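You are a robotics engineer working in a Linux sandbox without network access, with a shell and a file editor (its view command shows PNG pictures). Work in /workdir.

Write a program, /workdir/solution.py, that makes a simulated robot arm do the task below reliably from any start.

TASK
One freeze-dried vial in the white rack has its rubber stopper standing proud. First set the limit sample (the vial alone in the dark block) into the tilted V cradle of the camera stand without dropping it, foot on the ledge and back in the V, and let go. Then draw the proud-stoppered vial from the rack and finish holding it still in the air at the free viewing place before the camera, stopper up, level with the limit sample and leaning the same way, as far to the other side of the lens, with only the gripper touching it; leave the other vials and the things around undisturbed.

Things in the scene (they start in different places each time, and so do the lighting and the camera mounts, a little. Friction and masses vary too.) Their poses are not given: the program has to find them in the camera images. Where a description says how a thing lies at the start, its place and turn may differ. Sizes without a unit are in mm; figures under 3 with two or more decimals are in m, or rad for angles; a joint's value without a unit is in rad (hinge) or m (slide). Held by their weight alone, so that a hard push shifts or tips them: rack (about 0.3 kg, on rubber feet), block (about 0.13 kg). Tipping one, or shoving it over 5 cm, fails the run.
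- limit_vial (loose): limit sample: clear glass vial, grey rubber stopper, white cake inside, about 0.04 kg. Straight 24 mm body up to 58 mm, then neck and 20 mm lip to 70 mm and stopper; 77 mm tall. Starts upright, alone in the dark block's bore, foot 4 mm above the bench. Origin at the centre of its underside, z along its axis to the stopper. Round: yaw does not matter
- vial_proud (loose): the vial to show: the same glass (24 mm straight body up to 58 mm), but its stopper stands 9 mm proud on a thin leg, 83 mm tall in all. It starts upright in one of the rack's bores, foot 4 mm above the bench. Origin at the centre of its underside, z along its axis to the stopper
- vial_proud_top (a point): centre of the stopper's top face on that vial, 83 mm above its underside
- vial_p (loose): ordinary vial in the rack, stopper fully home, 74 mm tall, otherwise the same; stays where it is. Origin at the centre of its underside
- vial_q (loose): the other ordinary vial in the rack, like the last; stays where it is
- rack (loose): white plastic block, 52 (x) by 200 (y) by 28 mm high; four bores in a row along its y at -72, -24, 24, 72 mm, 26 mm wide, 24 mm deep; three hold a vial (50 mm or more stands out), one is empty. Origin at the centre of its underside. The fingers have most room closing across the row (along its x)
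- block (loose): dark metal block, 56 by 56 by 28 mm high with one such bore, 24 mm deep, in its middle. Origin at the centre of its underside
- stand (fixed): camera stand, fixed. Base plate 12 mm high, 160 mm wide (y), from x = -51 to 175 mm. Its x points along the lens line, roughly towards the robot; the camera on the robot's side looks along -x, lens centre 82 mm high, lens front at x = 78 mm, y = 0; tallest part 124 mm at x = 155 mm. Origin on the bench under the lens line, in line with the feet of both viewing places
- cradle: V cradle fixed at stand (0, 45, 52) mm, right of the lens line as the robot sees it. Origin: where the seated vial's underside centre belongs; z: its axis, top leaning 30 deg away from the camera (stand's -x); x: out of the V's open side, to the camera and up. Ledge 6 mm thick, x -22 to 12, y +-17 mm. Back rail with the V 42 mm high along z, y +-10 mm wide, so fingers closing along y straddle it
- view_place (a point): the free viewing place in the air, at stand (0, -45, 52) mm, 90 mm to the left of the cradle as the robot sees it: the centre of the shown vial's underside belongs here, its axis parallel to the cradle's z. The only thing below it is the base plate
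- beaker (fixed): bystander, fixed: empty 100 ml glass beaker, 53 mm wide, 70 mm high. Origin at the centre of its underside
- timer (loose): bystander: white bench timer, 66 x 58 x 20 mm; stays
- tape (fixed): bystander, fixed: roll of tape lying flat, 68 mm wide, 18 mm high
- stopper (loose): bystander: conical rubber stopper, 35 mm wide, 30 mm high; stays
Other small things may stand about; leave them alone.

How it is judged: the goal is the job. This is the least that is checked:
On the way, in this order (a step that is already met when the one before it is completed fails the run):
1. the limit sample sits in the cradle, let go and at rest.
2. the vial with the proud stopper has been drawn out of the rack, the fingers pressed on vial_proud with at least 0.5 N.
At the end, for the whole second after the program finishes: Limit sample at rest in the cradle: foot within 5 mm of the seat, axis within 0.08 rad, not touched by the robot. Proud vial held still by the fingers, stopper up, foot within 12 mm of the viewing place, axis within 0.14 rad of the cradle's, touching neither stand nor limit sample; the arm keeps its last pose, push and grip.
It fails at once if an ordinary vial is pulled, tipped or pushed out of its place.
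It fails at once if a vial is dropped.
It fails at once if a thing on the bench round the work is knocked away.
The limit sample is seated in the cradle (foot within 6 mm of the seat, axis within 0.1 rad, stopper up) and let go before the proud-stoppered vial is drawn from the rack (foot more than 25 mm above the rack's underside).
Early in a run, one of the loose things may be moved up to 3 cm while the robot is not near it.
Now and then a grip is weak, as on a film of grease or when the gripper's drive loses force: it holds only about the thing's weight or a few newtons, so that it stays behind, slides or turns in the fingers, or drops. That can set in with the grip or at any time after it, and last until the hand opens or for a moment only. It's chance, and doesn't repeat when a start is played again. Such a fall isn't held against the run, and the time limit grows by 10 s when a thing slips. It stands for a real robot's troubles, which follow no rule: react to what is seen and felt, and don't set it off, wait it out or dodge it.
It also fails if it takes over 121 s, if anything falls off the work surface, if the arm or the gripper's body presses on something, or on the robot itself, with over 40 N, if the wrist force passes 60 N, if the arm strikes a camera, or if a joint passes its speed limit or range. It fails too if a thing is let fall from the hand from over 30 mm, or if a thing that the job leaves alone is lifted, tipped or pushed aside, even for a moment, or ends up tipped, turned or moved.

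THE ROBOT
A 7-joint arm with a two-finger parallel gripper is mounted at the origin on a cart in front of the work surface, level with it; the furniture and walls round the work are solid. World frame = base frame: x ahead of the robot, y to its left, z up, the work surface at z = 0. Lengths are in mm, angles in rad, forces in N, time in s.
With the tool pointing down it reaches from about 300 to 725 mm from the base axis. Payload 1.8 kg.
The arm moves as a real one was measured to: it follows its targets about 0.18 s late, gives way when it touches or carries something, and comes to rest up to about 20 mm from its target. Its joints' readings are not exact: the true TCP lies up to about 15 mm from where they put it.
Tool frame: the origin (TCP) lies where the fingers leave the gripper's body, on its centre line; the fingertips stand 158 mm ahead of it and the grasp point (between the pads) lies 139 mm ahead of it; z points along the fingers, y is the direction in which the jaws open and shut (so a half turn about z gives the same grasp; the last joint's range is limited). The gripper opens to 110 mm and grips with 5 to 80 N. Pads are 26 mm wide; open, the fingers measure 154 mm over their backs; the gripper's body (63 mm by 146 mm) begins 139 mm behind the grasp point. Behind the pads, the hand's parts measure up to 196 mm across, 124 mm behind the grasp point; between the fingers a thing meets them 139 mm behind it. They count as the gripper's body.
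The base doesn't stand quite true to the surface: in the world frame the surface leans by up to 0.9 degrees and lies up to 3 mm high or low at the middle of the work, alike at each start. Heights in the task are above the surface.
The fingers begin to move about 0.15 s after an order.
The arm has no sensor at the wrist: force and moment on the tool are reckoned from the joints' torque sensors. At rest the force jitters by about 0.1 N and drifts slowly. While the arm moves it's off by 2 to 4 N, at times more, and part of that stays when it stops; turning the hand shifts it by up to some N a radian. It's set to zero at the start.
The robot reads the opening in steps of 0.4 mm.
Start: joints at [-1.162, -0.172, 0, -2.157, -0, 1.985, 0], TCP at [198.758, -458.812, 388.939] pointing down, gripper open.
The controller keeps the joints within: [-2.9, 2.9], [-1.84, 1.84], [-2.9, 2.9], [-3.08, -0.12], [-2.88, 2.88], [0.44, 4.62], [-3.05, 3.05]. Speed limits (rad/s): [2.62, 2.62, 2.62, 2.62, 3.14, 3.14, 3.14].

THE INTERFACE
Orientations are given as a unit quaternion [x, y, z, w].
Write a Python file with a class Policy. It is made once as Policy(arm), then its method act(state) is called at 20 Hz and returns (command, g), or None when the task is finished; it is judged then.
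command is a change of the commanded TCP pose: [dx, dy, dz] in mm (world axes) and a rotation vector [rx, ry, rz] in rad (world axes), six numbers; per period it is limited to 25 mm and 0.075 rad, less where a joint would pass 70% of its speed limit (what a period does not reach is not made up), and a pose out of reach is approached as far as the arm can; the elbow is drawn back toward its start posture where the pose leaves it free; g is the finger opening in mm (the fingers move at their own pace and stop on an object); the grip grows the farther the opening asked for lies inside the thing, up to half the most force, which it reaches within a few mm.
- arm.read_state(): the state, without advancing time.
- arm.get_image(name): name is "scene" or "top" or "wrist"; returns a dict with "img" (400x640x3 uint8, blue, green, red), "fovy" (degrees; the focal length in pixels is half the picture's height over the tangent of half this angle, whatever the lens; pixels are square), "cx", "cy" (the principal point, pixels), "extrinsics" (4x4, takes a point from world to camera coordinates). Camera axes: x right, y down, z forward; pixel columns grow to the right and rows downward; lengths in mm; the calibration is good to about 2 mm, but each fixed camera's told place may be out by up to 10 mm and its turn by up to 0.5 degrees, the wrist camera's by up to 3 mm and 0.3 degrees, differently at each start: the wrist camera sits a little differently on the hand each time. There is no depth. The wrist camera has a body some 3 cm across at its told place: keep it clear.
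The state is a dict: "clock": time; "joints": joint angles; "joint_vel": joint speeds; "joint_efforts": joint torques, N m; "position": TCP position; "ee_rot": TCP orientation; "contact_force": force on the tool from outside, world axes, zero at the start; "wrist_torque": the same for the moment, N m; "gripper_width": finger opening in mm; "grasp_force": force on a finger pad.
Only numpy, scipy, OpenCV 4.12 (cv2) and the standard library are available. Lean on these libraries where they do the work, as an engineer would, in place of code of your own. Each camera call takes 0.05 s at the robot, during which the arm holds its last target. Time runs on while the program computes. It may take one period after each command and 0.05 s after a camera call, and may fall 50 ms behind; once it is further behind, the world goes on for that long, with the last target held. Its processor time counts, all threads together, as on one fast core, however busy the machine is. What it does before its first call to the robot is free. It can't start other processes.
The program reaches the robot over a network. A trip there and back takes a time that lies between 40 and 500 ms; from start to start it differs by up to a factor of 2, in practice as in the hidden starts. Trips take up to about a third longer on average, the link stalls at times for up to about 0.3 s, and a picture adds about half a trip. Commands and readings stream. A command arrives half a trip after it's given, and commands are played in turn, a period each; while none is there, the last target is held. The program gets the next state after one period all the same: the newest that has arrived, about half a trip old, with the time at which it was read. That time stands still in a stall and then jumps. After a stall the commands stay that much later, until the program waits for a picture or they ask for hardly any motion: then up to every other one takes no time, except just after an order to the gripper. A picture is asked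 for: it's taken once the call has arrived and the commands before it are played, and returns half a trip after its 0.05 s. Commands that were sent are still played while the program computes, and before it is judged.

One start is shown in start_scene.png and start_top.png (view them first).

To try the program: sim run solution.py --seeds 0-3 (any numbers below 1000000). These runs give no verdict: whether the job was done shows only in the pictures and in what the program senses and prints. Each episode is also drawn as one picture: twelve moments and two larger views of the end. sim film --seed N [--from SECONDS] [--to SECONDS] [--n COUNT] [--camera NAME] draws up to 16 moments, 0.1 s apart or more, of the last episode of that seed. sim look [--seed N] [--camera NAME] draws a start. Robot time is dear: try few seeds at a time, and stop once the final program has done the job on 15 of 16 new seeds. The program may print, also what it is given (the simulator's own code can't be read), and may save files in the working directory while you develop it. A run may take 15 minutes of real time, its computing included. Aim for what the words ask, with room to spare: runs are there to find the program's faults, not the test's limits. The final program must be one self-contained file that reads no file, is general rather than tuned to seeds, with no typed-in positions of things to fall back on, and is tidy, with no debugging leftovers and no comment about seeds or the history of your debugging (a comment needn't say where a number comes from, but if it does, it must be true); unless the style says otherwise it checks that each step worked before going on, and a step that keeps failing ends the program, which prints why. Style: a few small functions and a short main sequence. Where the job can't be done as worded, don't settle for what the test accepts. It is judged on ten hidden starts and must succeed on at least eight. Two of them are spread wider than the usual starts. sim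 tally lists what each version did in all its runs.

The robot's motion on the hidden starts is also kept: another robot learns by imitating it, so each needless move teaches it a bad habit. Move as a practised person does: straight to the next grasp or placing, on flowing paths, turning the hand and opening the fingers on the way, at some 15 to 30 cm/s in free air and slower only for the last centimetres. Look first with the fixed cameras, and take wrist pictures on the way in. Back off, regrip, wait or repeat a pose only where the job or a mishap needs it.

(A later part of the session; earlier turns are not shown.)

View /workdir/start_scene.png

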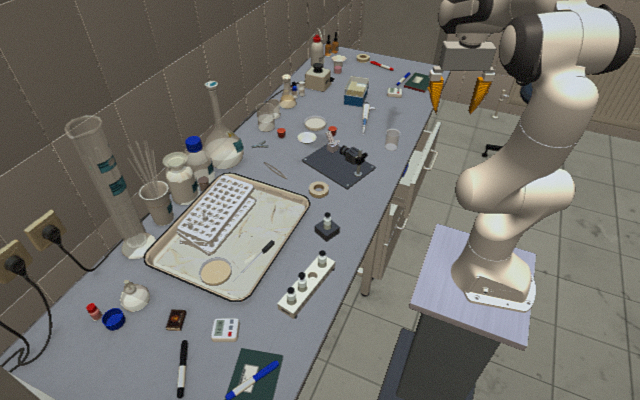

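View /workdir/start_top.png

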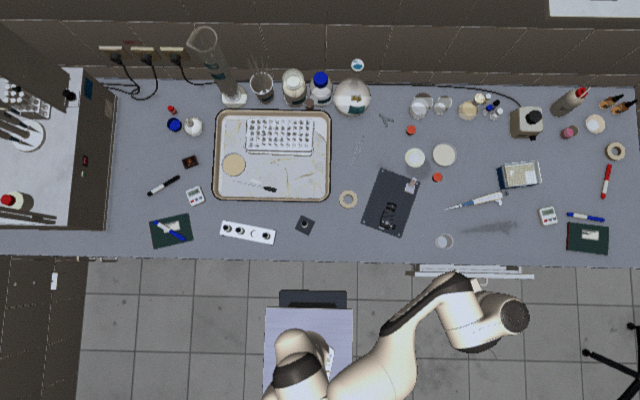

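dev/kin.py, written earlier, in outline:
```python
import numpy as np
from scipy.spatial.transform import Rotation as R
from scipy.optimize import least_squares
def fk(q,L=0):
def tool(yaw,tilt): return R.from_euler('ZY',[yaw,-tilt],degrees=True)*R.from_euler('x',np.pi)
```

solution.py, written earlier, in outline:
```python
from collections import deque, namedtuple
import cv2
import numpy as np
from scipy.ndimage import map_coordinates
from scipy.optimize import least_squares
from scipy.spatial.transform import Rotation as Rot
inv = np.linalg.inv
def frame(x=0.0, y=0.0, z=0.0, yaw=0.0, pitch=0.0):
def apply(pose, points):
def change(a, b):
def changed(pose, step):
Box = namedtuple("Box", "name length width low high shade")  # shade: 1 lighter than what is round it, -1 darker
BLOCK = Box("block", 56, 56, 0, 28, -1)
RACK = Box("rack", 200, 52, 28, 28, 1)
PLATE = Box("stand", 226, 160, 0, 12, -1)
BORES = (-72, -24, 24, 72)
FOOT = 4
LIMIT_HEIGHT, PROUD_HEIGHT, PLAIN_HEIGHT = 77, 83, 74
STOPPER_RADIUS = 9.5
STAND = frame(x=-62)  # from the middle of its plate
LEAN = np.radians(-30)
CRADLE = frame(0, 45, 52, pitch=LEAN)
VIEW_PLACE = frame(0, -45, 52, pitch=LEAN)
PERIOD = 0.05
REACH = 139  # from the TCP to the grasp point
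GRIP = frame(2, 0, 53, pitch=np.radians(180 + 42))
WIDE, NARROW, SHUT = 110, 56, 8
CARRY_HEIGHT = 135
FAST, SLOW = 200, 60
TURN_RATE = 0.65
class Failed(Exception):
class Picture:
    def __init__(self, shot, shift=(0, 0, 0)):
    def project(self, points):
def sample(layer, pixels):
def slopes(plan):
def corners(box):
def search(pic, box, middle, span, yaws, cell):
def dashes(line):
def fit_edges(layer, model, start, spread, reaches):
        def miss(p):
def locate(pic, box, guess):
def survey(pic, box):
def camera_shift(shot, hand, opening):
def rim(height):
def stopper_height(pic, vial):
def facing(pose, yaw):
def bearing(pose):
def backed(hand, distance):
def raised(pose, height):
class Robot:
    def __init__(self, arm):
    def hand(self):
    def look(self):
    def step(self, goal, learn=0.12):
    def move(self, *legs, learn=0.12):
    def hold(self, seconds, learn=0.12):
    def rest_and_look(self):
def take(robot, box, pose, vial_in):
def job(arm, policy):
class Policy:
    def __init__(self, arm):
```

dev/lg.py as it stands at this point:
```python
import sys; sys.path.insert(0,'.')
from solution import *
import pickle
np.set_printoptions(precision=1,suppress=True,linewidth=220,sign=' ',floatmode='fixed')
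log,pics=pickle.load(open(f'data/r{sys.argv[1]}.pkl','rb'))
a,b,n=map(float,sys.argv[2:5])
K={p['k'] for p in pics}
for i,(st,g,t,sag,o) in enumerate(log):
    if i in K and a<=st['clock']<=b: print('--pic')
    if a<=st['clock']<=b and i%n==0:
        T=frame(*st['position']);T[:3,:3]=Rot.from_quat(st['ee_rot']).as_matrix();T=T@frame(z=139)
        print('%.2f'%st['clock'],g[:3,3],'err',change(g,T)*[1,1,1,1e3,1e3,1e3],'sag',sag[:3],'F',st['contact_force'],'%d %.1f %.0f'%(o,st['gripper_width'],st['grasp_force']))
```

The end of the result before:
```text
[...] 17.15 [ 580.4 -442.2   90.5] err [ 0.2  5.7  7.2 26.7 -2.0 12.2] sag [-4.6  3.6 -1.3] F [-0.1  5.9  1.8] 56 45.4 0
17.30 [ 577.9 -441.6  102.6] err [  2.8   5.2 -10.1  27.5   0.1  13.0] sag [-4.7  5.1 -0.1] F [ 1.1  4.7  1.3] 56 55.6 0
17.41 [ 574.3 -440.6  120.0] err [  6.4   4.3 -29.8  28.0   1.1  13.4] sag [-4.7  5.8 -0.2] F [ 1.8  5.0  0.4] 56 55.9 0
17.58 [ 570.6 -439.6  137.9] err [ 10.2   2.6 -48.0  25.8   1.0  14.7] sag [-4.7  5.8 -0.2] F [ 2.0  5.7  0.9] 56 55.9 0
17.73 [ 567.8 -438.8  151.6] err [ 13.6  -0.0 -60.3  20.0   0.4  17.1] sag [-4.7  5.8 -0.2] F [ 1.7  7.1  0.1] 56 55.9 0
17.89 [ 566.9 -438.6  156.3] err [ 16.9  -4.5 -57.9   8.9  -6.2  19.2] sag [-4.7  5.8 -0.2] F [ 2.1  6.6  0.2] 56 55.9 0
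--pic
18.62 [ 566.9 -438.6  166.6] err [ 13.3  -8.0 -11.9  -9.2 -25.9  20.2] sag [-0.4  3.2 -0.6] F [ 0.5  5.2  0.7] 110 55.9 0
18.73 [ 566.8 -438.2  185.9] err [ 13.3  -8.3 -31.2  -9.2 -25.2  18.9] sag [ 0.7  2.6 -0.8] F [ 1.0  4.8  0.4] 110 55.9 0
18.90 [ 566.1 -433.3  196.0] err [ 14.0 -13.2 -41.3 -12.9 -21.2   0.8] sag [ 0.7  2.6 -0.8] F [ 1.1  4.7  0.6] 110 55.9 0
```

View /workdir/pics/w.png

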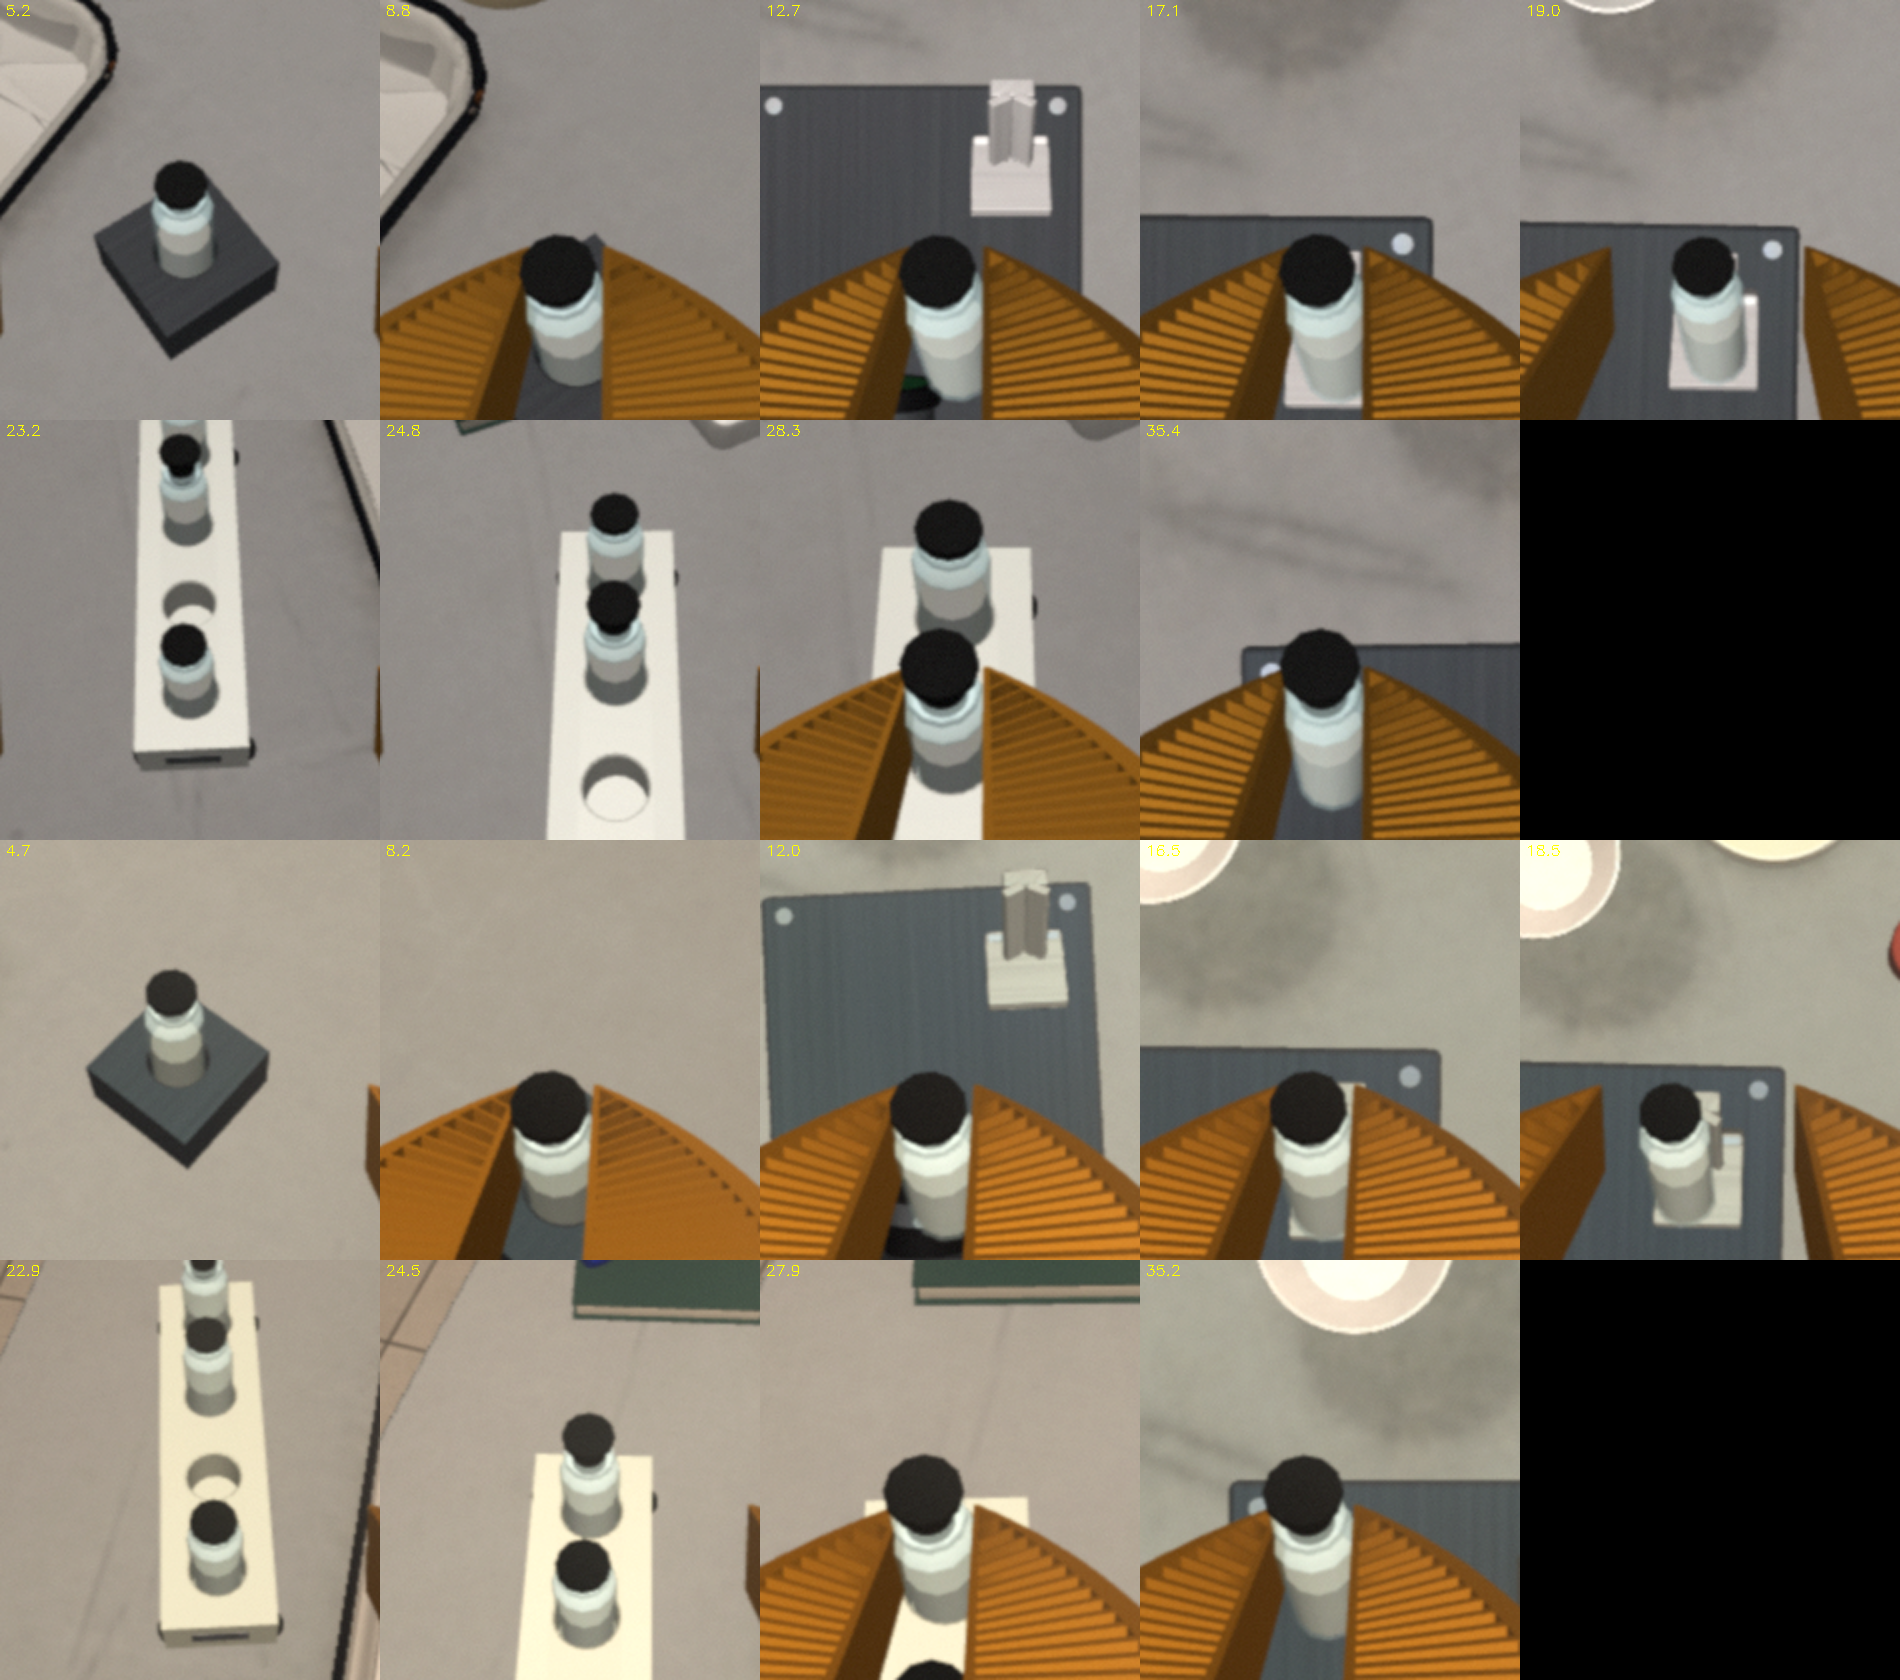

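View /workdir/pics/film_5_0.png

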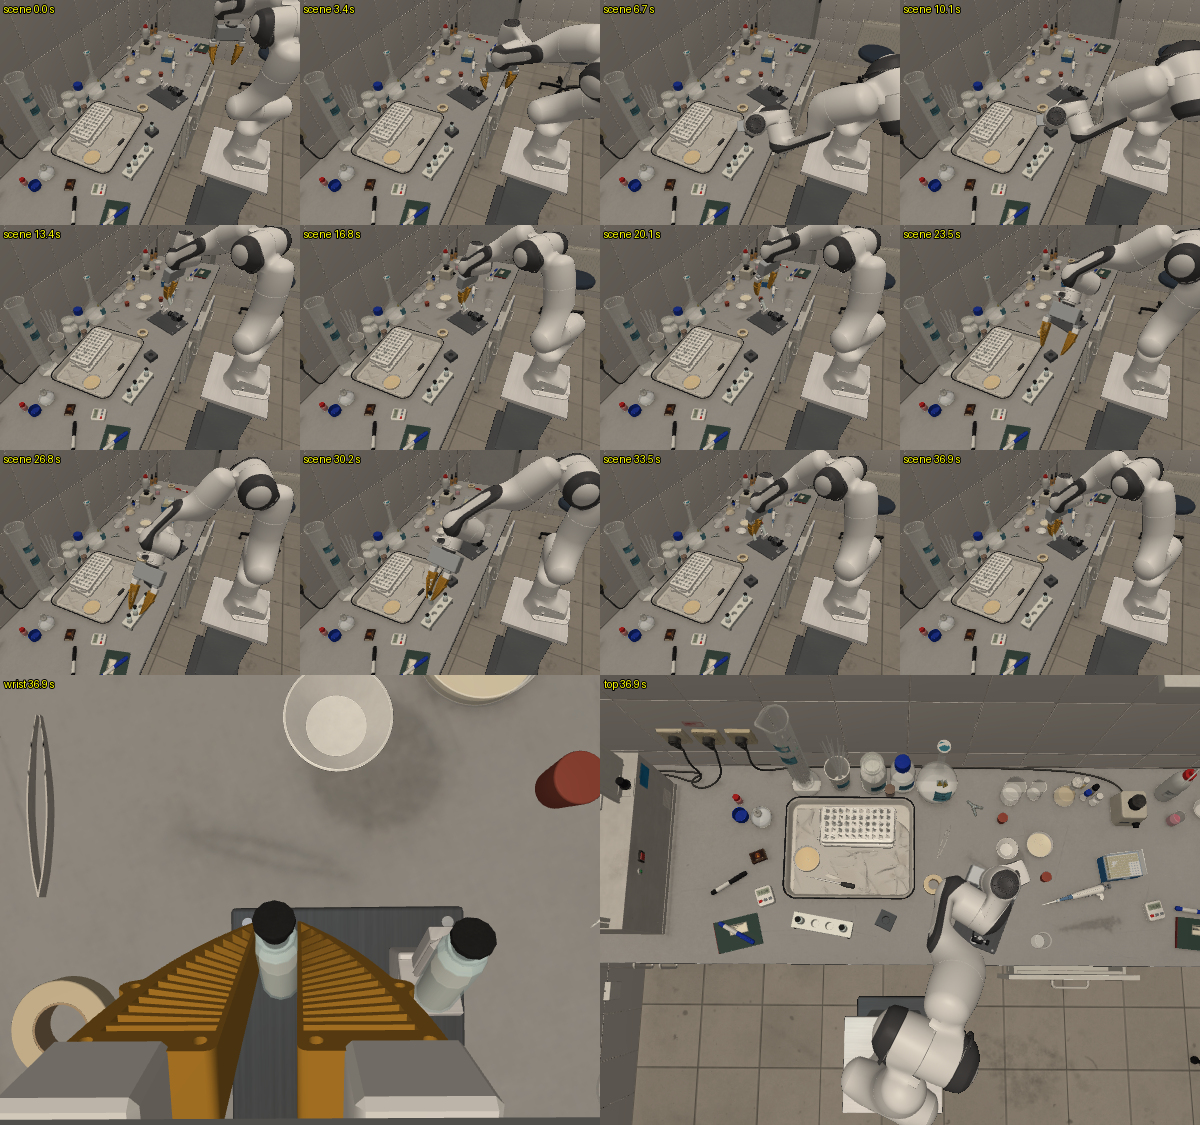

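```bash
cd /workdir; cat > dev/id.py <<'E'
import sys; sys.path.insert(0,'.'); sys.path.insert(0,'dev')
from solution import *
import kin,pickle
np.set_printoptions(precision=0,suppress=True,linewidth=220,sign=' ',floatmode='fixed')
def jac(q):
    T=kin.fk(q,kin.L+139);return np.array([change(T,kin.fk(q+1e-5*e,kin.L+139))/1e-5 for e in np.eye(7)]).T
def qt(q,T):
    q=q.copy()
    for _ in range(4):
        q[:]+=np.linalg.pinv(jac(q)*np.array([1e-3]*3+[1]*3)[:,None])@(change(kin.fk(q,kin.L+139),T)*([1e-3]*3+[1]*3))
    return q
if __name__=='__main__':
  log,pics=pickle.load(open(f'data/r{sys.argv[1]}.pkl','rb'))
  for i,(st,g,t,sag,o) in enumerate(log):
    if float(sys.argv[2])<st['clock']<float(sys.argv[3]) and i%3==0:
        q=st['joints'];print('%.2f'%st['clock'],'e',1000*(qt(q,log[i-11][2])-q),'v',1000*st['joint_vel'],'q',q*100)
E
python3 dev/id.py 979751 3 16.5;  python3 dev/id.py 979751 31 36
```

```text
3.13 e [ 12. -77.  -5. -63.  10.  31.  12.] v [ 537. -576.  734. -478.  290.  163.  843.] q [ -85.  -80.   38. -288.   12.  235.   52.]
3.29 e [ 11. -61. -10. -52.   8.  32.   7.] v [ 534. -427.  789. -310.  263.   88.  876.] q [ -76.  -88.   50. -294.   17.  237.   66.]
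3.39 e [ 40. -55.  47. -49.  25.  39.  65.] v [ 483. -304.  831. -197.  262.   83.  895.] q [ -71.  -92.   58. -297.   19.  238.   75.]
3.51 e [ 45. -28.  90. -27.  30.  41. 104.] v [ 408. -147.  924.  -51.  223.   71.  956.] q [ -66.  -94.   68. -298.   22.  239.   85.]
3.73 e [ 2.  1. 22. -2. 12. 27. 30.] v [146.  -1. 933. 127. 109.  47. 875.] q [ -59.  -95.   89. -298.   26.  241.  107.]
3.89 e [-15.  19.  18.  13.  12.  24.  22.] v [ -6.  52. 823. 281.  21.   2. 752.] q [ -59.  -95.  104. -294.   27.  241.  119.]
4.03 e [-36.  26.  35.  29.   6.  17.  30.] v [-114.   93.  726.  342.    1.    3.  651.] q [ -60.  -94.  114. -290.   27.  241.  129.]
4.19 e [-43.  19.  25.  28.  -1.   4.  16.] v [-231.  120.  565.  347. -129.    2.  538.] q [ -63.  -92.  125. -284.   27.  241.  138.]
4.87 e [ 31.   3. -82. -44.   3.   5. -44.] v [-15.  57.  -1.   4. -19.   1.  13.] q [ -71.  -83.  139. -272.   13.  241.  159.]
5.03 e [ -2.  -2. -21.  -5.   0.  -8.  -6.] v [-5.  4.  0. -1. -0. -0. -1.] q [ -71.  -82.  139. -272.   13.  241.  160.]
5.17 e [-21.  -3.  11.  16.  -2. -16.  12.] v [ -2.   1.  -0.   2. -46.   1.  31.] q [ -71.  -82.  139. -272.   13.  241.  160.]
5.33 e [-22.   4.  13.  20.   2. -16.  12.] v [ -67.   69.   -2.    9. -205.    1.  150.] q [ -72.  -82.  139. -272.   11.  241.  161.]
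5.45 e [-35.  12.  21.  18.   4.   5.  11.] v [-188.  132.   23.   11. -264.    9.  145.] q [ -73.  -80.  139. -272.    8.  241.  163.]
5.60 e [-38.  15.  25.  12.   4.  24.  12.] v [-362.  184.  103.    0. -285.  243.  131.] q [ -77.  -78.  140. -272.    3.  243.  165.]
5.77 e [-25.  11.  22.   7.   6.  22.  13.] v [-441.  206.  165.   -0. -280.  302.  129.] q [ -84.  -75.  142. -272.   -1.  248.  167.]
5.92 e [-19.   7.  21.   3.   6.  23.  15.] v [-385.  193.  177.   -3. -243.  262.  140.] q [ -91.  -71.  145. -272.   -6.  252.  169.]
6.07 e [-21.   3.  24.  -0.   4.  27.  16.] v [-290.  156.  162.   -1. -193.  212.  138.] q [ -96.  -69.  147. -272.   -9.  256.  171.]
6.22 e [-28.   0.  28.  -3.   2.  35.  16.] v [-308.  109.  211.  -10. -197.  242.  157.] q [-100.  -67.  150. -272.  -12.  259.  174.]
6.35 e [-43.  -2.  37.  -6.  -1.  46.  18.] v [-295.   70.  198.  -24. -172.  225.  130.] q [-104.  -66.  153. -272.  -14.  262.  175.]
6.52 e [-42.  -4.  36.  -5.  -0.  44.  17.] v [-326.   36.  223.  -26. -168.  237.  126.] q [-109.  -65.  156. -273.  -17.  266.  178.]
6.65 e [-45.  -6.  39.  -5.  -0.  47.  17.] v [-286.   17.  186.  -16. -148.  194.  108.] q [-113.  -65.  159. -273.  -19.  269.  179.]
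6.81 e [-37.  -7.  34.  -4.   1.  43.  17.] v [-149.   12.   84.   -9. -119.   96.   83.] q [-117.  -64.  161. -273.  -21.  271.  181.]
6.97 e [-33.  -6.  31.  -4.   2.  42.  16.] v [-19.  19.   0.  -3. -95.  13.  73.] q [-118.  -64.  162. -273.  -23.  272.  182.]
7.11 e [-33.  -5.  29.  -5.   1.  43.  15.] v [ -2.  24.   1.   1. -90.  -0.  75.] q [-118.  -64.  162. -273.  -24.  272.  183.]
7.28 e [-33.  -4.  26.  -5.   1.  42.  13.] v [  1.  28.  -2.   1. -82. -22.  64.] q [-118.  -63.  162. -273.  -25.  272.  184.]
7.38 e [-33.  -3.  25.  -4.   1.  41.  12.] v [ -7.  14.  -0.   0. -86.  -0.  71.] q [-118.  -63.  162. -274.  -26.  272.  185.]
7.56 e [-34.  -0.  23.  -4.   1.  39.  11.] v [ -4.  16.  -0.  -2. -76.  -1.  57.] q [-118.  -63.  162. -274.  -28.  272.  186.]
8.28 e [-36.   2.  23.  -1.   2.  34.  11.] v [ -1.  11.  -6.  -0. -10.   0.   2.] q [-118.  -61.  161. -274.  -32.  272.  189.]
8.43 e [-36.   1.  23.  -1.   2.  34.  11.] v [ 1. -0. -1. -2. -1.  1.  1.] q [-118.  -61.  161. -274.  -32.  272.  189.]
8.56 e [-36.   1.  23.  -1.   2.  34.  11.] v [ 1. -1.  0.  0.  3.  0. -0.] q [-118.  -61.  161. -274.  -32.  272.  189.]
8.70 e [-36.   1.  23.  -1.   3.  34.  11.] v [  1.  11.  -7.  -1. -28.   1.  15.] q [-118.  -61.  161. -274.  -32.  272.  189.]
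8.88 e [-26.   1.  14.  -1.   2.  28.  10.] v [  12.   79. -105.    1.  -72.    0.    1.] q [-118.  -60.  160. -274.  -33.  272.  189.]
9.03 e [-9.  0.  6. -2.  2. 11.  7.] v [ 200.  102. -321.  -18. -101.  -13.   -0.] q [-117.  -59.  157. -274.  -35.  272.  189.]
9.12 e [ 14.   3. -15.  -1.   2.  -7.  -4.] v [ 299.  103. -387.  -12.  -88. -131.   -3.] q [-114.  -58.  154. -274.  -35.  271.  189.]
9.32 e [-3.  1.  2.  0. -4. -1. -5.] v [ 348.   72. -377.    2.  -71. -175.    0.] q [-108.  -56.  146. -274.  -37.  268.  189.]
9.48 e [-15.   2.  12.   1.  -9.   2.  -6.] v [ 526.   36. -559.   -2.    4. -277. -149.] q [-101.  -55.  139. -274.  -38.  265.  189.]
9.61 e [ 15.  -1. -19.   4.  -1. -16. -21.] v [ 698.    4. -761.   -0.    2. -345. -248.] q [ -93.  -55.  130. -274.  -38.  261.  186.]
9.78 e [ 25. -10. -29.  11.   6. -28. -27.] v [ 614.   -5. -694.   58.    0. -354. -271.] q [ -82.  -55.  118. -273.  -38.  255.  182.]
9.89 e [ 52. -27. -70.  11.  18. -38. -61.] v [ 585.  -49. -754.   62.    1. -274. -406.] q [ -75.  -55.  110. -273.  -38.  251.  178.]
10.07 e [ 18. -16. -42.  -6.   0.  -6. -46.] v [ 261.  -31. -659.   -2.   -0.    1. -608.] q [ -67.  -57.   97. -272.  -38.  250.  169.]
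10.21 e [  2.   1. -52. -28. -16.  52. -61.] v [  78.   16. -676. -105. -199.  246. -695.] q [ -65.  -57.   88. -273.  -39.  250.  160.]
10.37 e [ -3.  22. -54. -22. -15.  61. -71.] v [  -1.  153. -858. -155. -249.  516. -959.] q [ -65.  -55.   76. -275.  -43.  257.  147.]
10.53 e [ -2.  36. -42.  -4.  -9.  47. -64.] v [   24.   328. -1015.    -1.  -116.   466. -1291.] q [ -64.  -51.   60. -277.  -46.  266.  129.]
10.68 e [  5.  57. -51.  23.   3.  33. -87.] v [  168.   416. -1132.    99.     3.   354. -1513.] q [ -63.  -46.   45. -276.  -47.  272.  108.]
10.82 e [  27.   77.  -68.   53.   37.   17. -121.] v [  354.   496. -1155.   341.   478.    92. -1833.] q [ -59.  -40.   28. -273.  -44.  275.   85.]
10.98 e [ 26.  74. -43.  65.  42.  -6. -95.] v [  413.   553. -1007.   548.   930.     0. -2050.] q [ -53.  -31.   10. -266.  -32.  275.   52.]
11.10 e [  38.   93.  -61.  107.   79.  -52. -153.] v [  296.   592.  -781.   681.  1006.  -238. -1965.] q [ -48.  -24.   -0. -259.  -20.  274.   29.]
11.28 e [ 11.  72. -17.  93.  43. -56. -78.] v [   -3.   609.  -366.   829.   792.  -545. -1535.] q [ -46.  -13.  -11. -244.   -3.  267.   -4.]
11.43 e [ -0.  69.  -8.  95.  34. -61. -65.] v [  -66.   583.  -196.   836.   514.  -581. -1085.] q [ -46.   -4.  -15. -232.    7.  258.  -23.]
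12.22 e [ 26. -70.   5. -91. -16.  46.  77.] v [ 1.  0. 11.  4. -1. -6.  1.] q [ -53.   17.  -16. -202.   16.  239.  -50.]
12.36 e [  2. -17.   3.  -9.   9. -13.   4.] v [ 0. -1.  0.  1. -2.  0. -3.] q [ -53.   17.  -16. -202.   16.  239.  -50.]
12.44 e [ -8.   6.   2.  26.  17. -39. -24.] v [-0. -1. -1. -1. -1.  0.  3.] q [ -53.   17.  -16. -202.   16.  239.  -50.]
12.65 e [ -8.  11.   2.  34.  15. -42. -25.] v [-43.   6.  48.  50.  -2. -69. -21.] q [ -53.   17.  -16. -201.   16.  238.  -50.]
12.82 e [ -9.  27.   2.  45.  15. -40. -26.] v [-73. 118.  75. 150.   1. -49. -38.] q [ -54.   18.  -15. -200.   16.  237.  -50.]
12.96 e [-10.  43.   4.  59.  18. -40. -27.] v [-81. 253.  77. 238.   0.  -3. -40.] q [ -55.   21.  -14. -197.   16.  237.  -51.]
13.12 e [-12.  46.   5.  64.  19. -40. -27.] v [-81. 356.  81. 310.  17.   3. -43.] q [ -57.   26.  -12. -193.   17.  237.  -52.]
13.25 e [-14.  51.   7.  70.  20. -36. -27.] v [-79. 377.  80. 333.  18.  -1. -28.] q [ -58.   30.  -11. -188.   17.  237.  -52.]
13.37 e [-15.  58.   9.  78.  20. -31. -27.] v [-77. 365.  75. 329.   9.   1. -17.] q [ -59.   35.  -10. -185.   17.  237.  -52.]
13.53 e [-15.  49.  10.  70.  18. -28. -25.] v [-68. 315.  72. 295.   2.  -0.  -5.] q [ -60.   40.   -9. -180.   17.  237.  -52.]
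13.69 e [-14.  36.   9.  57.  15. -24. -24.] v [-56. 237.  60. 221.  -1.   2.   1.] q [ -61.   45.   -8. -175.   17.  237.  -53.]
13.81 e [-13.  28.   9.  47.  13. -20. -22.] v [-45. 156.  52. 141.   1.  -1.  -1.] q [ -61.   47.   -7. -173.   17.  237.  -53.]
14.01 e [-11.  16.   7.  32.   9. -15. -20.] v [-39.  34.  46.  42.  10.  18.   3.] q [ -62.   49.   -7. -171.   17.  237.  -53.]
14.17 e [ -9.  17.   6.  29.   7.  -7. -19.] v [-38.  11.  41.   2.   2.  -0.   1.] q [ -63.   49.   -6. -171.   17.  237.  -53.]
14.31 e [ -8.  17.   5.  27.   5.  -1. -17.] v [-34.   0.  39.  -1.   2.   0.  -1.] q [ -63.   49.   -5. -171.   17.  237.  -53.]
14.44 e [ -6.  16.   3.  26.   3.   1. -16.] v [-31.   1.  34.   1.   1.  -0.   0.] q [ -64.   49.   -5. -171.   17.  237.  -53.]
14.61 e [ -5.  17.   2.  26.   0.   2. -14.] v [-28.   3.  34.   0.   0.   3.  -1.] q [ -64.   49.   -4. -171.   17.  237.  -53.]
14.75 e [ -4.  19.   1.  27.  -2.   3. -13.] v [-26.   7.  33.   2.  -1.  14.   0.] q [ -65.   50.   -4. -171.   17.  237.  -53.]
14.92 e [ -3.  20.   0.  27.  -4.   3. -12.] v [-27.   9.  30.   5.  -0.  13.  -1.] q [ -65.   50.   -3. -171.   17.  237.  -53.]
15.03 e [ -2.  22.  -1.  27.  -6.   3. -11.] v [-24.  15.  29.   9.   1.  16.   0.] q [ -65.   50.   -3. -171.   17.  238.  -53.]
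15.18 e [-1. 24. -1. 27. -7.  4. -9.] v [-22.  15.  30.  11.  -6.  14.  -2.] q [ -66.   50.   -2. -171.   17.  238.  -53.]
15.36 e [-1. 25. -2. 27. -7.  5. -8.] v [-22.  -1.  23.   0. -16.   0.   1.] q [ -66.   50.   -2. -171.   17.  238.  -53.]
15.50 e [-0. 28. -2. 28. -8.  7. -7.] v [-21.   0.  23.   0. -11.  -1.   1.] q [ -66.   50.   -2. -171.   17.  238.  -53.]
15.67 e [ 0. 31. -2. 28. -8.  9. -5.] v [-19.   2.  22.   1. -12.  -1.   2.] q [ -67.   50.   -1. -171.   16.  238.  -53.]
15.81 e [ 1. 32. -3. 28. -8. 10. -4.] v [-18.  -0.  22.   1. -12.   0.   0.] q [ -67.   50.   -1. -171.   16.  238.  -53.]
15.97 e [ 1. 32. -3. 28. -8. 10. -3.] v [-18.   1.  20.  -1. -13.   0.   0.] q [ -67.   50.   -1. -171.   16.  238.  -53.]
31.14 e [-11. -28.   1. -19. -27.  29.  63.] v [-234.  -12. -111.    0. -258.  246.  668.] q [ -14.  -13.   -7. -241.   72.  225. -161.]
31.27 e [-17. -15.  -1.  -1. -37.  28.  85.] v [-234.    0.  -90.    4. -284.  257.  710.] q [ -17.  -13.   -8. -241.   69.  228. -152.]
31.43 e [-13.   7.   0.  20. -34.  20.  74.] v [-227.   11.  -68.   87. -331.  209.  787.] q [ -20.  -13.   -9. -241.   64.  232. -140.]
31.59 e [-11.  28.   1.  33. -31.  17.  67.] v [-213.  116.  -50.  193. -361.  180.  822.] q [ -24.  -12.  -10. -238.   58.  235. -127.]
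31.70 e [-17.  48.  -3.  53. -48.  21. 101.] v [-197.  194.  -42.  252. -378.  165.  832.] q [ -26.  -10.  -11. -236.   54.  237. -118.]
31.89 e [ -8.  43.  -2.  47. -33.  10.  66.] v [-165.  281.  -42.  327. -396.  113.  834.] q [ -30.   -6.  -12. -230.   47.  240. -102.]
32.03 e [ -6.  46.  -5.  54. -36.   7.  72.] v [-139.  309.  -47.  363. -396.   66.  814.] q [ -32.   -1.  -12. -225.   41.  241.  -90.]
32.19 e [ -3.  43.  -7.  53. -31.   3.  63.] v [-108.  310.  -53.  386. -373.   10.  760.] q [ -34.    4.  -13. -219.   35.  242.  -78.]
32.34 e [ -1.  43.  -8.  54. -29.  -2.  59.] v [ -82.  301.  -54.  380. -327.   -0.  680.] q [ -35.    8.  -14. -214.   30.  242.  -67.]
32.45 e [ -0.  52. -14.  70. -38. -11.  78.] v [ -66.  288.  -48.  362. -284.    1.  605.] q [ -36.   11.  -15. -210.   26.  242.  -60.]
32.63 e [  1.  41. -11.  57. -26. -19.  51.] v [ -59.  268.  -28.  309. -190.   -2.  438.] q [ -37.   16.  -15. -203.   22.  242.  -51.]
32.79 e [  2.  42. -10.  51. -20. -13.  40.] v [-73. 283.   3. 245. -92.   0. 262.] q [ -38.   21.  -16. -199.   20.  242.  -45.]
32.90 e [  2.  55. -10.  52. -17.   3.  38.] v [-64. 292.  -0. 197. -29.  31. 136.] q [ -39.   24.  -16. -197.   19.  242.  -43.]
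33.02 e [ 1. 56. -6. 43. -7. 17. 23.] v [-46. 287.  -1. 115.   2. 153.  16.] q [ -39.   27.  -16. -195.   19.  243.  -42.]
33.17 e [-1. 52. -2. 40.  3. 19. 12.] v [-84. 263.  71.  59.   0. 187.   1.] q [ -40.   31.  -15. -194.   19.  245.  -42.]
33.38 e [-2. 31. -1. 35.  4.  5.  8.] v [-88. 215.  90.  59.   1. 145.   1.] q [ -42.   37.  -13. -192.   19.  249.  -42.]
33.52 e [-3. 25. -1. 33.  4.  3.  5.] v [-75. 153.  73.  59.  -1.  89.   1.] q [ -43.   39.  -12. -191.   19.  251.  -42.]
33.69 e [ 1. 15. -4. 31. -3. -5. 12.] v [-34.  62.  29.  73.   1.   2.  -1.] q [ -44.   41.  -11. -190.   19.  251.  -42.]
33.83 e [  5.  16.  -8.  34. -10. -16.  22.] v [-31.  17.  30.  69. -40.  -1.  32.] q [ -45.   41.  -11. -189.   19.  251.  -42.]
33.99 e [  4.  18.  -8.  34.  -9. -23.  21.] v [-39.  11.  43.  45. -40.   1.  33.] q [ -45.   42.  -10. -188.   18.  251.  -41.]
34.11 e [  4.  19.  -8.  35.  -9. -26.  21.] v [-43.  16.  44.  31. -35.   0.  21.] q [ -46.   42.  -10. -188.   18.  251.  -41.]
34.28 e [  4.  16.  -8.  33. -10. -28.  21.] v [-41.   7.  41.  13. -33.  -1.  17.] q [ -47.   42.   -9. -188.   17.  251.  -41.]
34.38 e [  5.  15.  -9.  35. -11. -34.  23.] v [-33.  -0.  36.   8. -47.   0.  37.] q [ -47.   42.   -9. -188.   17.  251.  -40.]
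34.56 e [  5.  16.  -9.  38. -11. -42.  22.] v [-26.   7.  29.  17. -41.  -7.  37.] q [ -47.   42.   -8. -187.   16.  251.  -40.]
```

```bash
cd /workdir; cat > dev/paths.py <<'E'
import sys; sys.path.insert(0,'.'); sys.path.insert(0,'dev')
from solution import *
import kin
from id import jac
np.set_printoptions(precision=2,suppress=True,linewidth=220,sign=' ',floatmode='fixed')
W=np.array([1e-3]*3+[1]*3)
def polar(T):
    e=Rot.from_matrix(T[:3,:3]*[1,-1,-1]).as_euler('ZYX');return np.r_[np.hypot(*T[:2,3]),np.arctan2(T[1,3],T[0,3]),T[2,3],e]
def cart(c):
    T=frame(c[0]*np.cos(c[1]),c[0]*np.sin(c[1]),c[2]);T[:3,:3]=Rot.from_euler('ZYX',c[3:]).as_matrix()*[1,-1,-1];return T
def go(q,A,B,name):
    w=change(A,B);T=max(np.linalg.norm(w[:3])/200,np.linalg.norm(w[3:])/.75)+.25;n=int(T*20);Q=[q]
    for u in np.r_[np.linspace(0,1,n),np.ones(12)]:
        s=u*u*(3-2*u);G=cart(polar(A)+(polar(B)-polar(A))*s)
        J=jac(q)*W[:,None];P=np.linalg.pinv(J)
        q=q+(np.eye(7)-P@J)@(kin.Q0-q)*[0,0,0,0,0,0,0]+(np.eye(7)-P@J)[:,2]*(-q[2])*.05
        for _ in range(2): q=q+P@(change(kin.fk(q,kin.L+139),G)*W)
        Q.append(q)
    Q=np.array(Q);print(' %-8s T%.1f'%(name,T),q,'vmax',(abs(np.diff(Q,axis=0))*20/[2.62,2.62,2.62,2.62,3.14,3.14,3.14]).max(0).max().round(2),'q3max %.2f q4min %.2f q6max %.2f'%(abs(Q[:,2]).max(),Q[:,3].min(),Q[:,5].max()));return q
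for bl,rel,rk,ry in[((440,0),75,(450,240),90),((440,0),90,(450,240),65),((390,40),90,(400,160),65),((390,-40),75,(400,160),115),((500,-40),90,(500,320),115)]:
    print(bl,rel,rk,ry)
    q=kin.Q0.copy();A=kin.fk(q,kin.L+139)
    v=frame(*bl,4,bearing(bl)+np.radians(rel+180));st=frame(560,-380,0,2.85);r=frame(*rk,4,np.radians(ry+180))
    for name,B in[('view',backed(v@GRIP,95)),('grasp',v@GRIP),('up',raised(v@GRIP,125)),('stand',st@frame(50,45,135,pitch=LEAN)@GRIP),('seat',st@CRADLE@GRIP),('up',raised(st@CRADLE@GRIP,100)),('rackv',backed(r@frame(48)@GRIP,150)),('grasp',r@frame(72)@GRIP),('up',raised(r@frame(72)@GRIP,125)),('stand',st@frame(20,-60,135,pitch=LEAN)@GRIP)]:
        q=go(q,A,B,name);A=B
E
python3 dev/paths.py
```

```text
(440, 0) 75 (450, 240) 90
 view     T3.6 [-0.48 -0.03 -0.11 -2.46  0.77  2.01 -2.39] vmax 0.4 q3max 0.24 q4min -2.68 q6max 2.45
 grasp    T0.7 [-0.42  0.09  0.00 -2.52  0.96  2.21 -2.48] vmax 0.15 q3max 0.11 q4min -2.52 q6max 2.21
 up       T0.9 [-0.44 -0.19 -0.01 -2.50  0.80  1.99 -2.22] vmax 0.21 q3max 0.01 q4min -2.53 q6max 2.21
 stand    T2.5 [-0.66  0.22 -0.04 -1.91  0.13  2.32 -0.49] vmax 0.42 q3max 0.06 q4min -2.50 q6max 2.48
 seat     T0.7 [-0.66  0.46 -0.01 -1.79  0.13  2.44 -0.47] vmax 0.21 q3max 0.04 q4min -1.91 q6max 2.44
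 up       T0.8 [-0.66  0.34 -0.01 -1.69  0.10  2.23 -0.44] vmax 0.14 q3max 0.02 q4min -1.79 q6max 2.44
 rackv    T2.9 [-0.31 -0.08  0.08 -2.41  0.80  1.98 -2.26] vmax 0.38 q3max 0.17 q4min -2.41 q6max 2.45
 grasp    T0.9 [-0.12  0.14  0.10 -2.47  1.04  2.27 -2.41] vmax 0.17 q3max 0.14 q4min -2.47 q6max 2.27
 up       T0.9 [-0.09 -0.14  0.04 -2.45  0.87  2.06 -2.15] vmax 0.2 q3max 0.10 q4min -2.48 q6max 2.27
 stand    T2.8 [-0.45  0.21 -0.08 -1.94  0.09  2.35 -0.29] vmax 0.4 q3max 0.11 q4min -2.47 q6max 2.55
(440, 0) 90 (450, 240) 65
 view     T3.9 [-0.52  0.13 -0.03 -2.23  0.64  1.86 -2.47] vmax 0.39 q3max 0.17 q4min -2.59 q6max 2.39
 grasp    T0.7 [-0.44  0.20  0.03 -2.36  0.77  2.07 -2.53] vmax 0.15 q3max 0.04 q4min -2.36 q6max 2.07
 up       T0.9 [-0.44 -0.04  0.00 -2.31  0.68  1.83 -2.34] vmax 0.18 q3max 0.03 q4min -2.36 q6max 2.07
 stand    T2.8 [-0.64  0.22 -0.06 -1.91  0.13  2.32 -0.49] vmax 0.39 q3max 0.09 q4min -2.37 q6max 2.44
 seat     T0.7 [-0.65  0.46 -0.02 -1.79  0.13  2.44 -0.47] vmax 0.21 q3max 0.06 q4min -1.91 q6max 2.44
 up       T0.8 [-0.66  0.34 -0.02 -1.69  0.11  2.23 -0.44] vmax 0.14 q3max 0.03 q4min -1.79 q6max 2.44
 rackv    T3.1 [-0.14 -0.56 -0.02 -2.90  0.99  2.28 -1.99] vmax 0.32 q3max 0.14 q4min -2.90 q6max 2.58
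 grasp    T0.9 [ 0.10 -0.09  0.05 -2.78  1.58  2.54 -2.43] vmax 0.34 q3max 0.06 q4min -2.90 q6max 2.54
 up       T0.9 [ 0.06 -0.49  0.04 -2.82  1.11  2.42 -1.88] vmax 0.34 q3max 0.05 q4min -2.83 q6max 2.54
 stand    T2.9 [-0.49  0.21 -0.04 -1.94  0.08  2.35 -0.28] vmax 0.35 q3max 0.13 q4min -2.82 q6max 2.67
(390, 40) 90 (400, 160) 65
 view     T4.1 [-0.44  0.03 -0.06 -2.37  0.62  1.86 -2.52] vmax 0.37 q3max 0.22 q4min -2.66 q6max 2.38
 grasp    T0.7 [-0.37  0.11  0.02 -2.50  0.76  2.08 -2.58] vmax 0.16 q3max 0.06 q4min -2.50 q6max 2.08
 up       T0.9 [-0.38 -0.16 -0.00 -2.45  0.66  1.82 -2.38] vmax 0.2 q3max 0.02 q4min -2.50 q6max 2.08
 stand    T2.9 [-0.66  0.22 -0.05 -1.91  0.13  2.32 -0.49] vmax 0.38 q3max 0.07 q4min -2.47 q6max 2.45
 seat     T0.7 [-0.65  0.46 -0.02 -1.79  0.13  2.44 -0.47] vmax 0.21 q3max 0.05 q4min -1.91 q6max 2.44
 up       T0.8 [-0.66  0.34 -0.01 -1.69  0.10  2.23 -0.44] vmax 0.14 q3max 0.02 q4min -1.79 q6max 2.44
 rackv    T2.8 [-0.42 -0.64 -0.11 -2.93  0.78  2.08 -2.11] vmax 0.36 q3max 0.14 q4min -2.93 q6max 2.53
 grasp    T0.9 [-0.16 -0.22  0.01 -2.92  1.35  2.42 -2.47] vmax 0.34 q3max 0.11 q4min -2.96 q6max 2.42
 up       T0.9 [-0.25 -0.66  0.02 -2.93  0.95  2.18 -1.97] vmax 0.33 q3max 0.03 q4min -2.95 q6max 2.42
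 stand    T2.6 [-0.58  0.21  0.06 -1.94  0.05  2.35 -0.27] vmax 0.42 q3max 0.25 q4min -2.93 q6max 2.61
(390, -40) 75 (400, 160) 115
 view     T3.5 [-0.56 -0.14 -0.20 -2.58  0.72  2.00 -2.42] vmax 0.4 q3max 0.36 q4min -2.76 q6max 2.44
 grasp    T0.7 [-0.52 -0.01 -0.05 -2.65  0.95  2.20 -2.53] vmax 0.17 q3max 0.20 q4min -2.65 q6max 2.20
 up       T0.9 [-0.58 -0.32 -0.03 -2.62  0.77  1.96 -2.25] vmax 0.23 q3max 0.05 q4min -2.66 q6max 2.20
 stand    T2.3 [-0.72  0.22  0.02 -1.91  0.11  2.32 -0.48] vmax 0.46 q3max 0.13 q4min -2.62 q6max 2.49
 seat     T0.7 [-0.68  0.46  0.02 -1.79  0.11  2.44 -0.46] vmax 0.21 q3max 0.02 q4min -1.91 q6max 2.44
 up       T0.8 [-0.68  0.34  0.00 -1.69  0.10  2.23 -0.43] vmax 0.14 q3max 0.02 q4min -1.79 q6max 2.44
 rackv    T3.4 [-0.41  0.23  0.12 -1.98  0.50  1.66 -2.48] vmax 0.37 q3max 0.18 q4min -2.14 q6max 2.36
 grasp    T0.9 [-0.25  0.29  0.09 -2.21  0.61  1.97 -2.57] vmax 0.18 q3max 0.13 q4min -2.21 q6max 1.97
 up       T0.9 [-0.22  0.07  0.04 -2.16  0.58  1.72 -2.43] vmax 0.16 q3max 0.09 q4min -2.21 q6max 1.97
 stand    T3.4 [-0.46  0.21 -0.07 -1.94  0.09  2.35 -0.29] vmax 0.39 q3max 0.10 q4min -2.33 q6max 2.47
(500, -40) 90 (500, 320) 115
 view     T3.8 [-0.58  0.27  0.01 -2.05  0.66  1.85 -2.40] vmax 0.41 q3max 0.11 q4min -2.50 q6max 2.40
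 grasp    T0.7 [-0.49  0.33  0.04 -2.16  0.76  2.05 -2.45] vmax 0.15 q3max 0.06 q4min -2.17 q6max 2.05
 up       T0.9 [-0.48  0.11  0.01 -2.12  0.69  1.83 -2.29] vmax 0.16 q3max 0.04 q4min -2.17 q6max 2.05
 stand    T2.7 [-0.62  0.22 -0.09 -1.91  0.14  2.32 -0.50] vmax 0.4 q3max 0.12 q4min -2.25 q6max 2.43
 seat     T0.7 [-0.64  0.46 -0.04 -1.79  0.14  2.44 -0.48] vmax 0.21 q3max 0.09 q4min -1.91 q6max 2.44
 up       T0.8 [-0.65  0.34 -0.03 -1.69  0.11  2.23 -0.44] vmax 0.14 q3max 0.04 q4min -1.79 q6max 2.44
 rackv    T3.4 [-0.17  0.44  0.19 -1.70  0.59  1.75 -2.22] vmax 0.32 q3max 0.31 q4min -1.98 q6max 2.37
 grasp    T0.9 [ 0.01  0.52  0.12 -1.87  0.71  2.01 -2.32] vmax 0.15 q3max 0.19 q4min -1.87 q6max 2.02
 up       T0.9 [ 0.06  0.33  0.05 -1.83  0.69  1.81 -2.19] vmax 0.14 q3max 0.12 q4min -1.87 q6max 2.01
 stand    T3.4 [-0.36  0.21 -0.17 -1.94  0.12  2.34 -0.31] vmax 0.34 q3max 0.26 q4min -2.14 q6max 2.47
```

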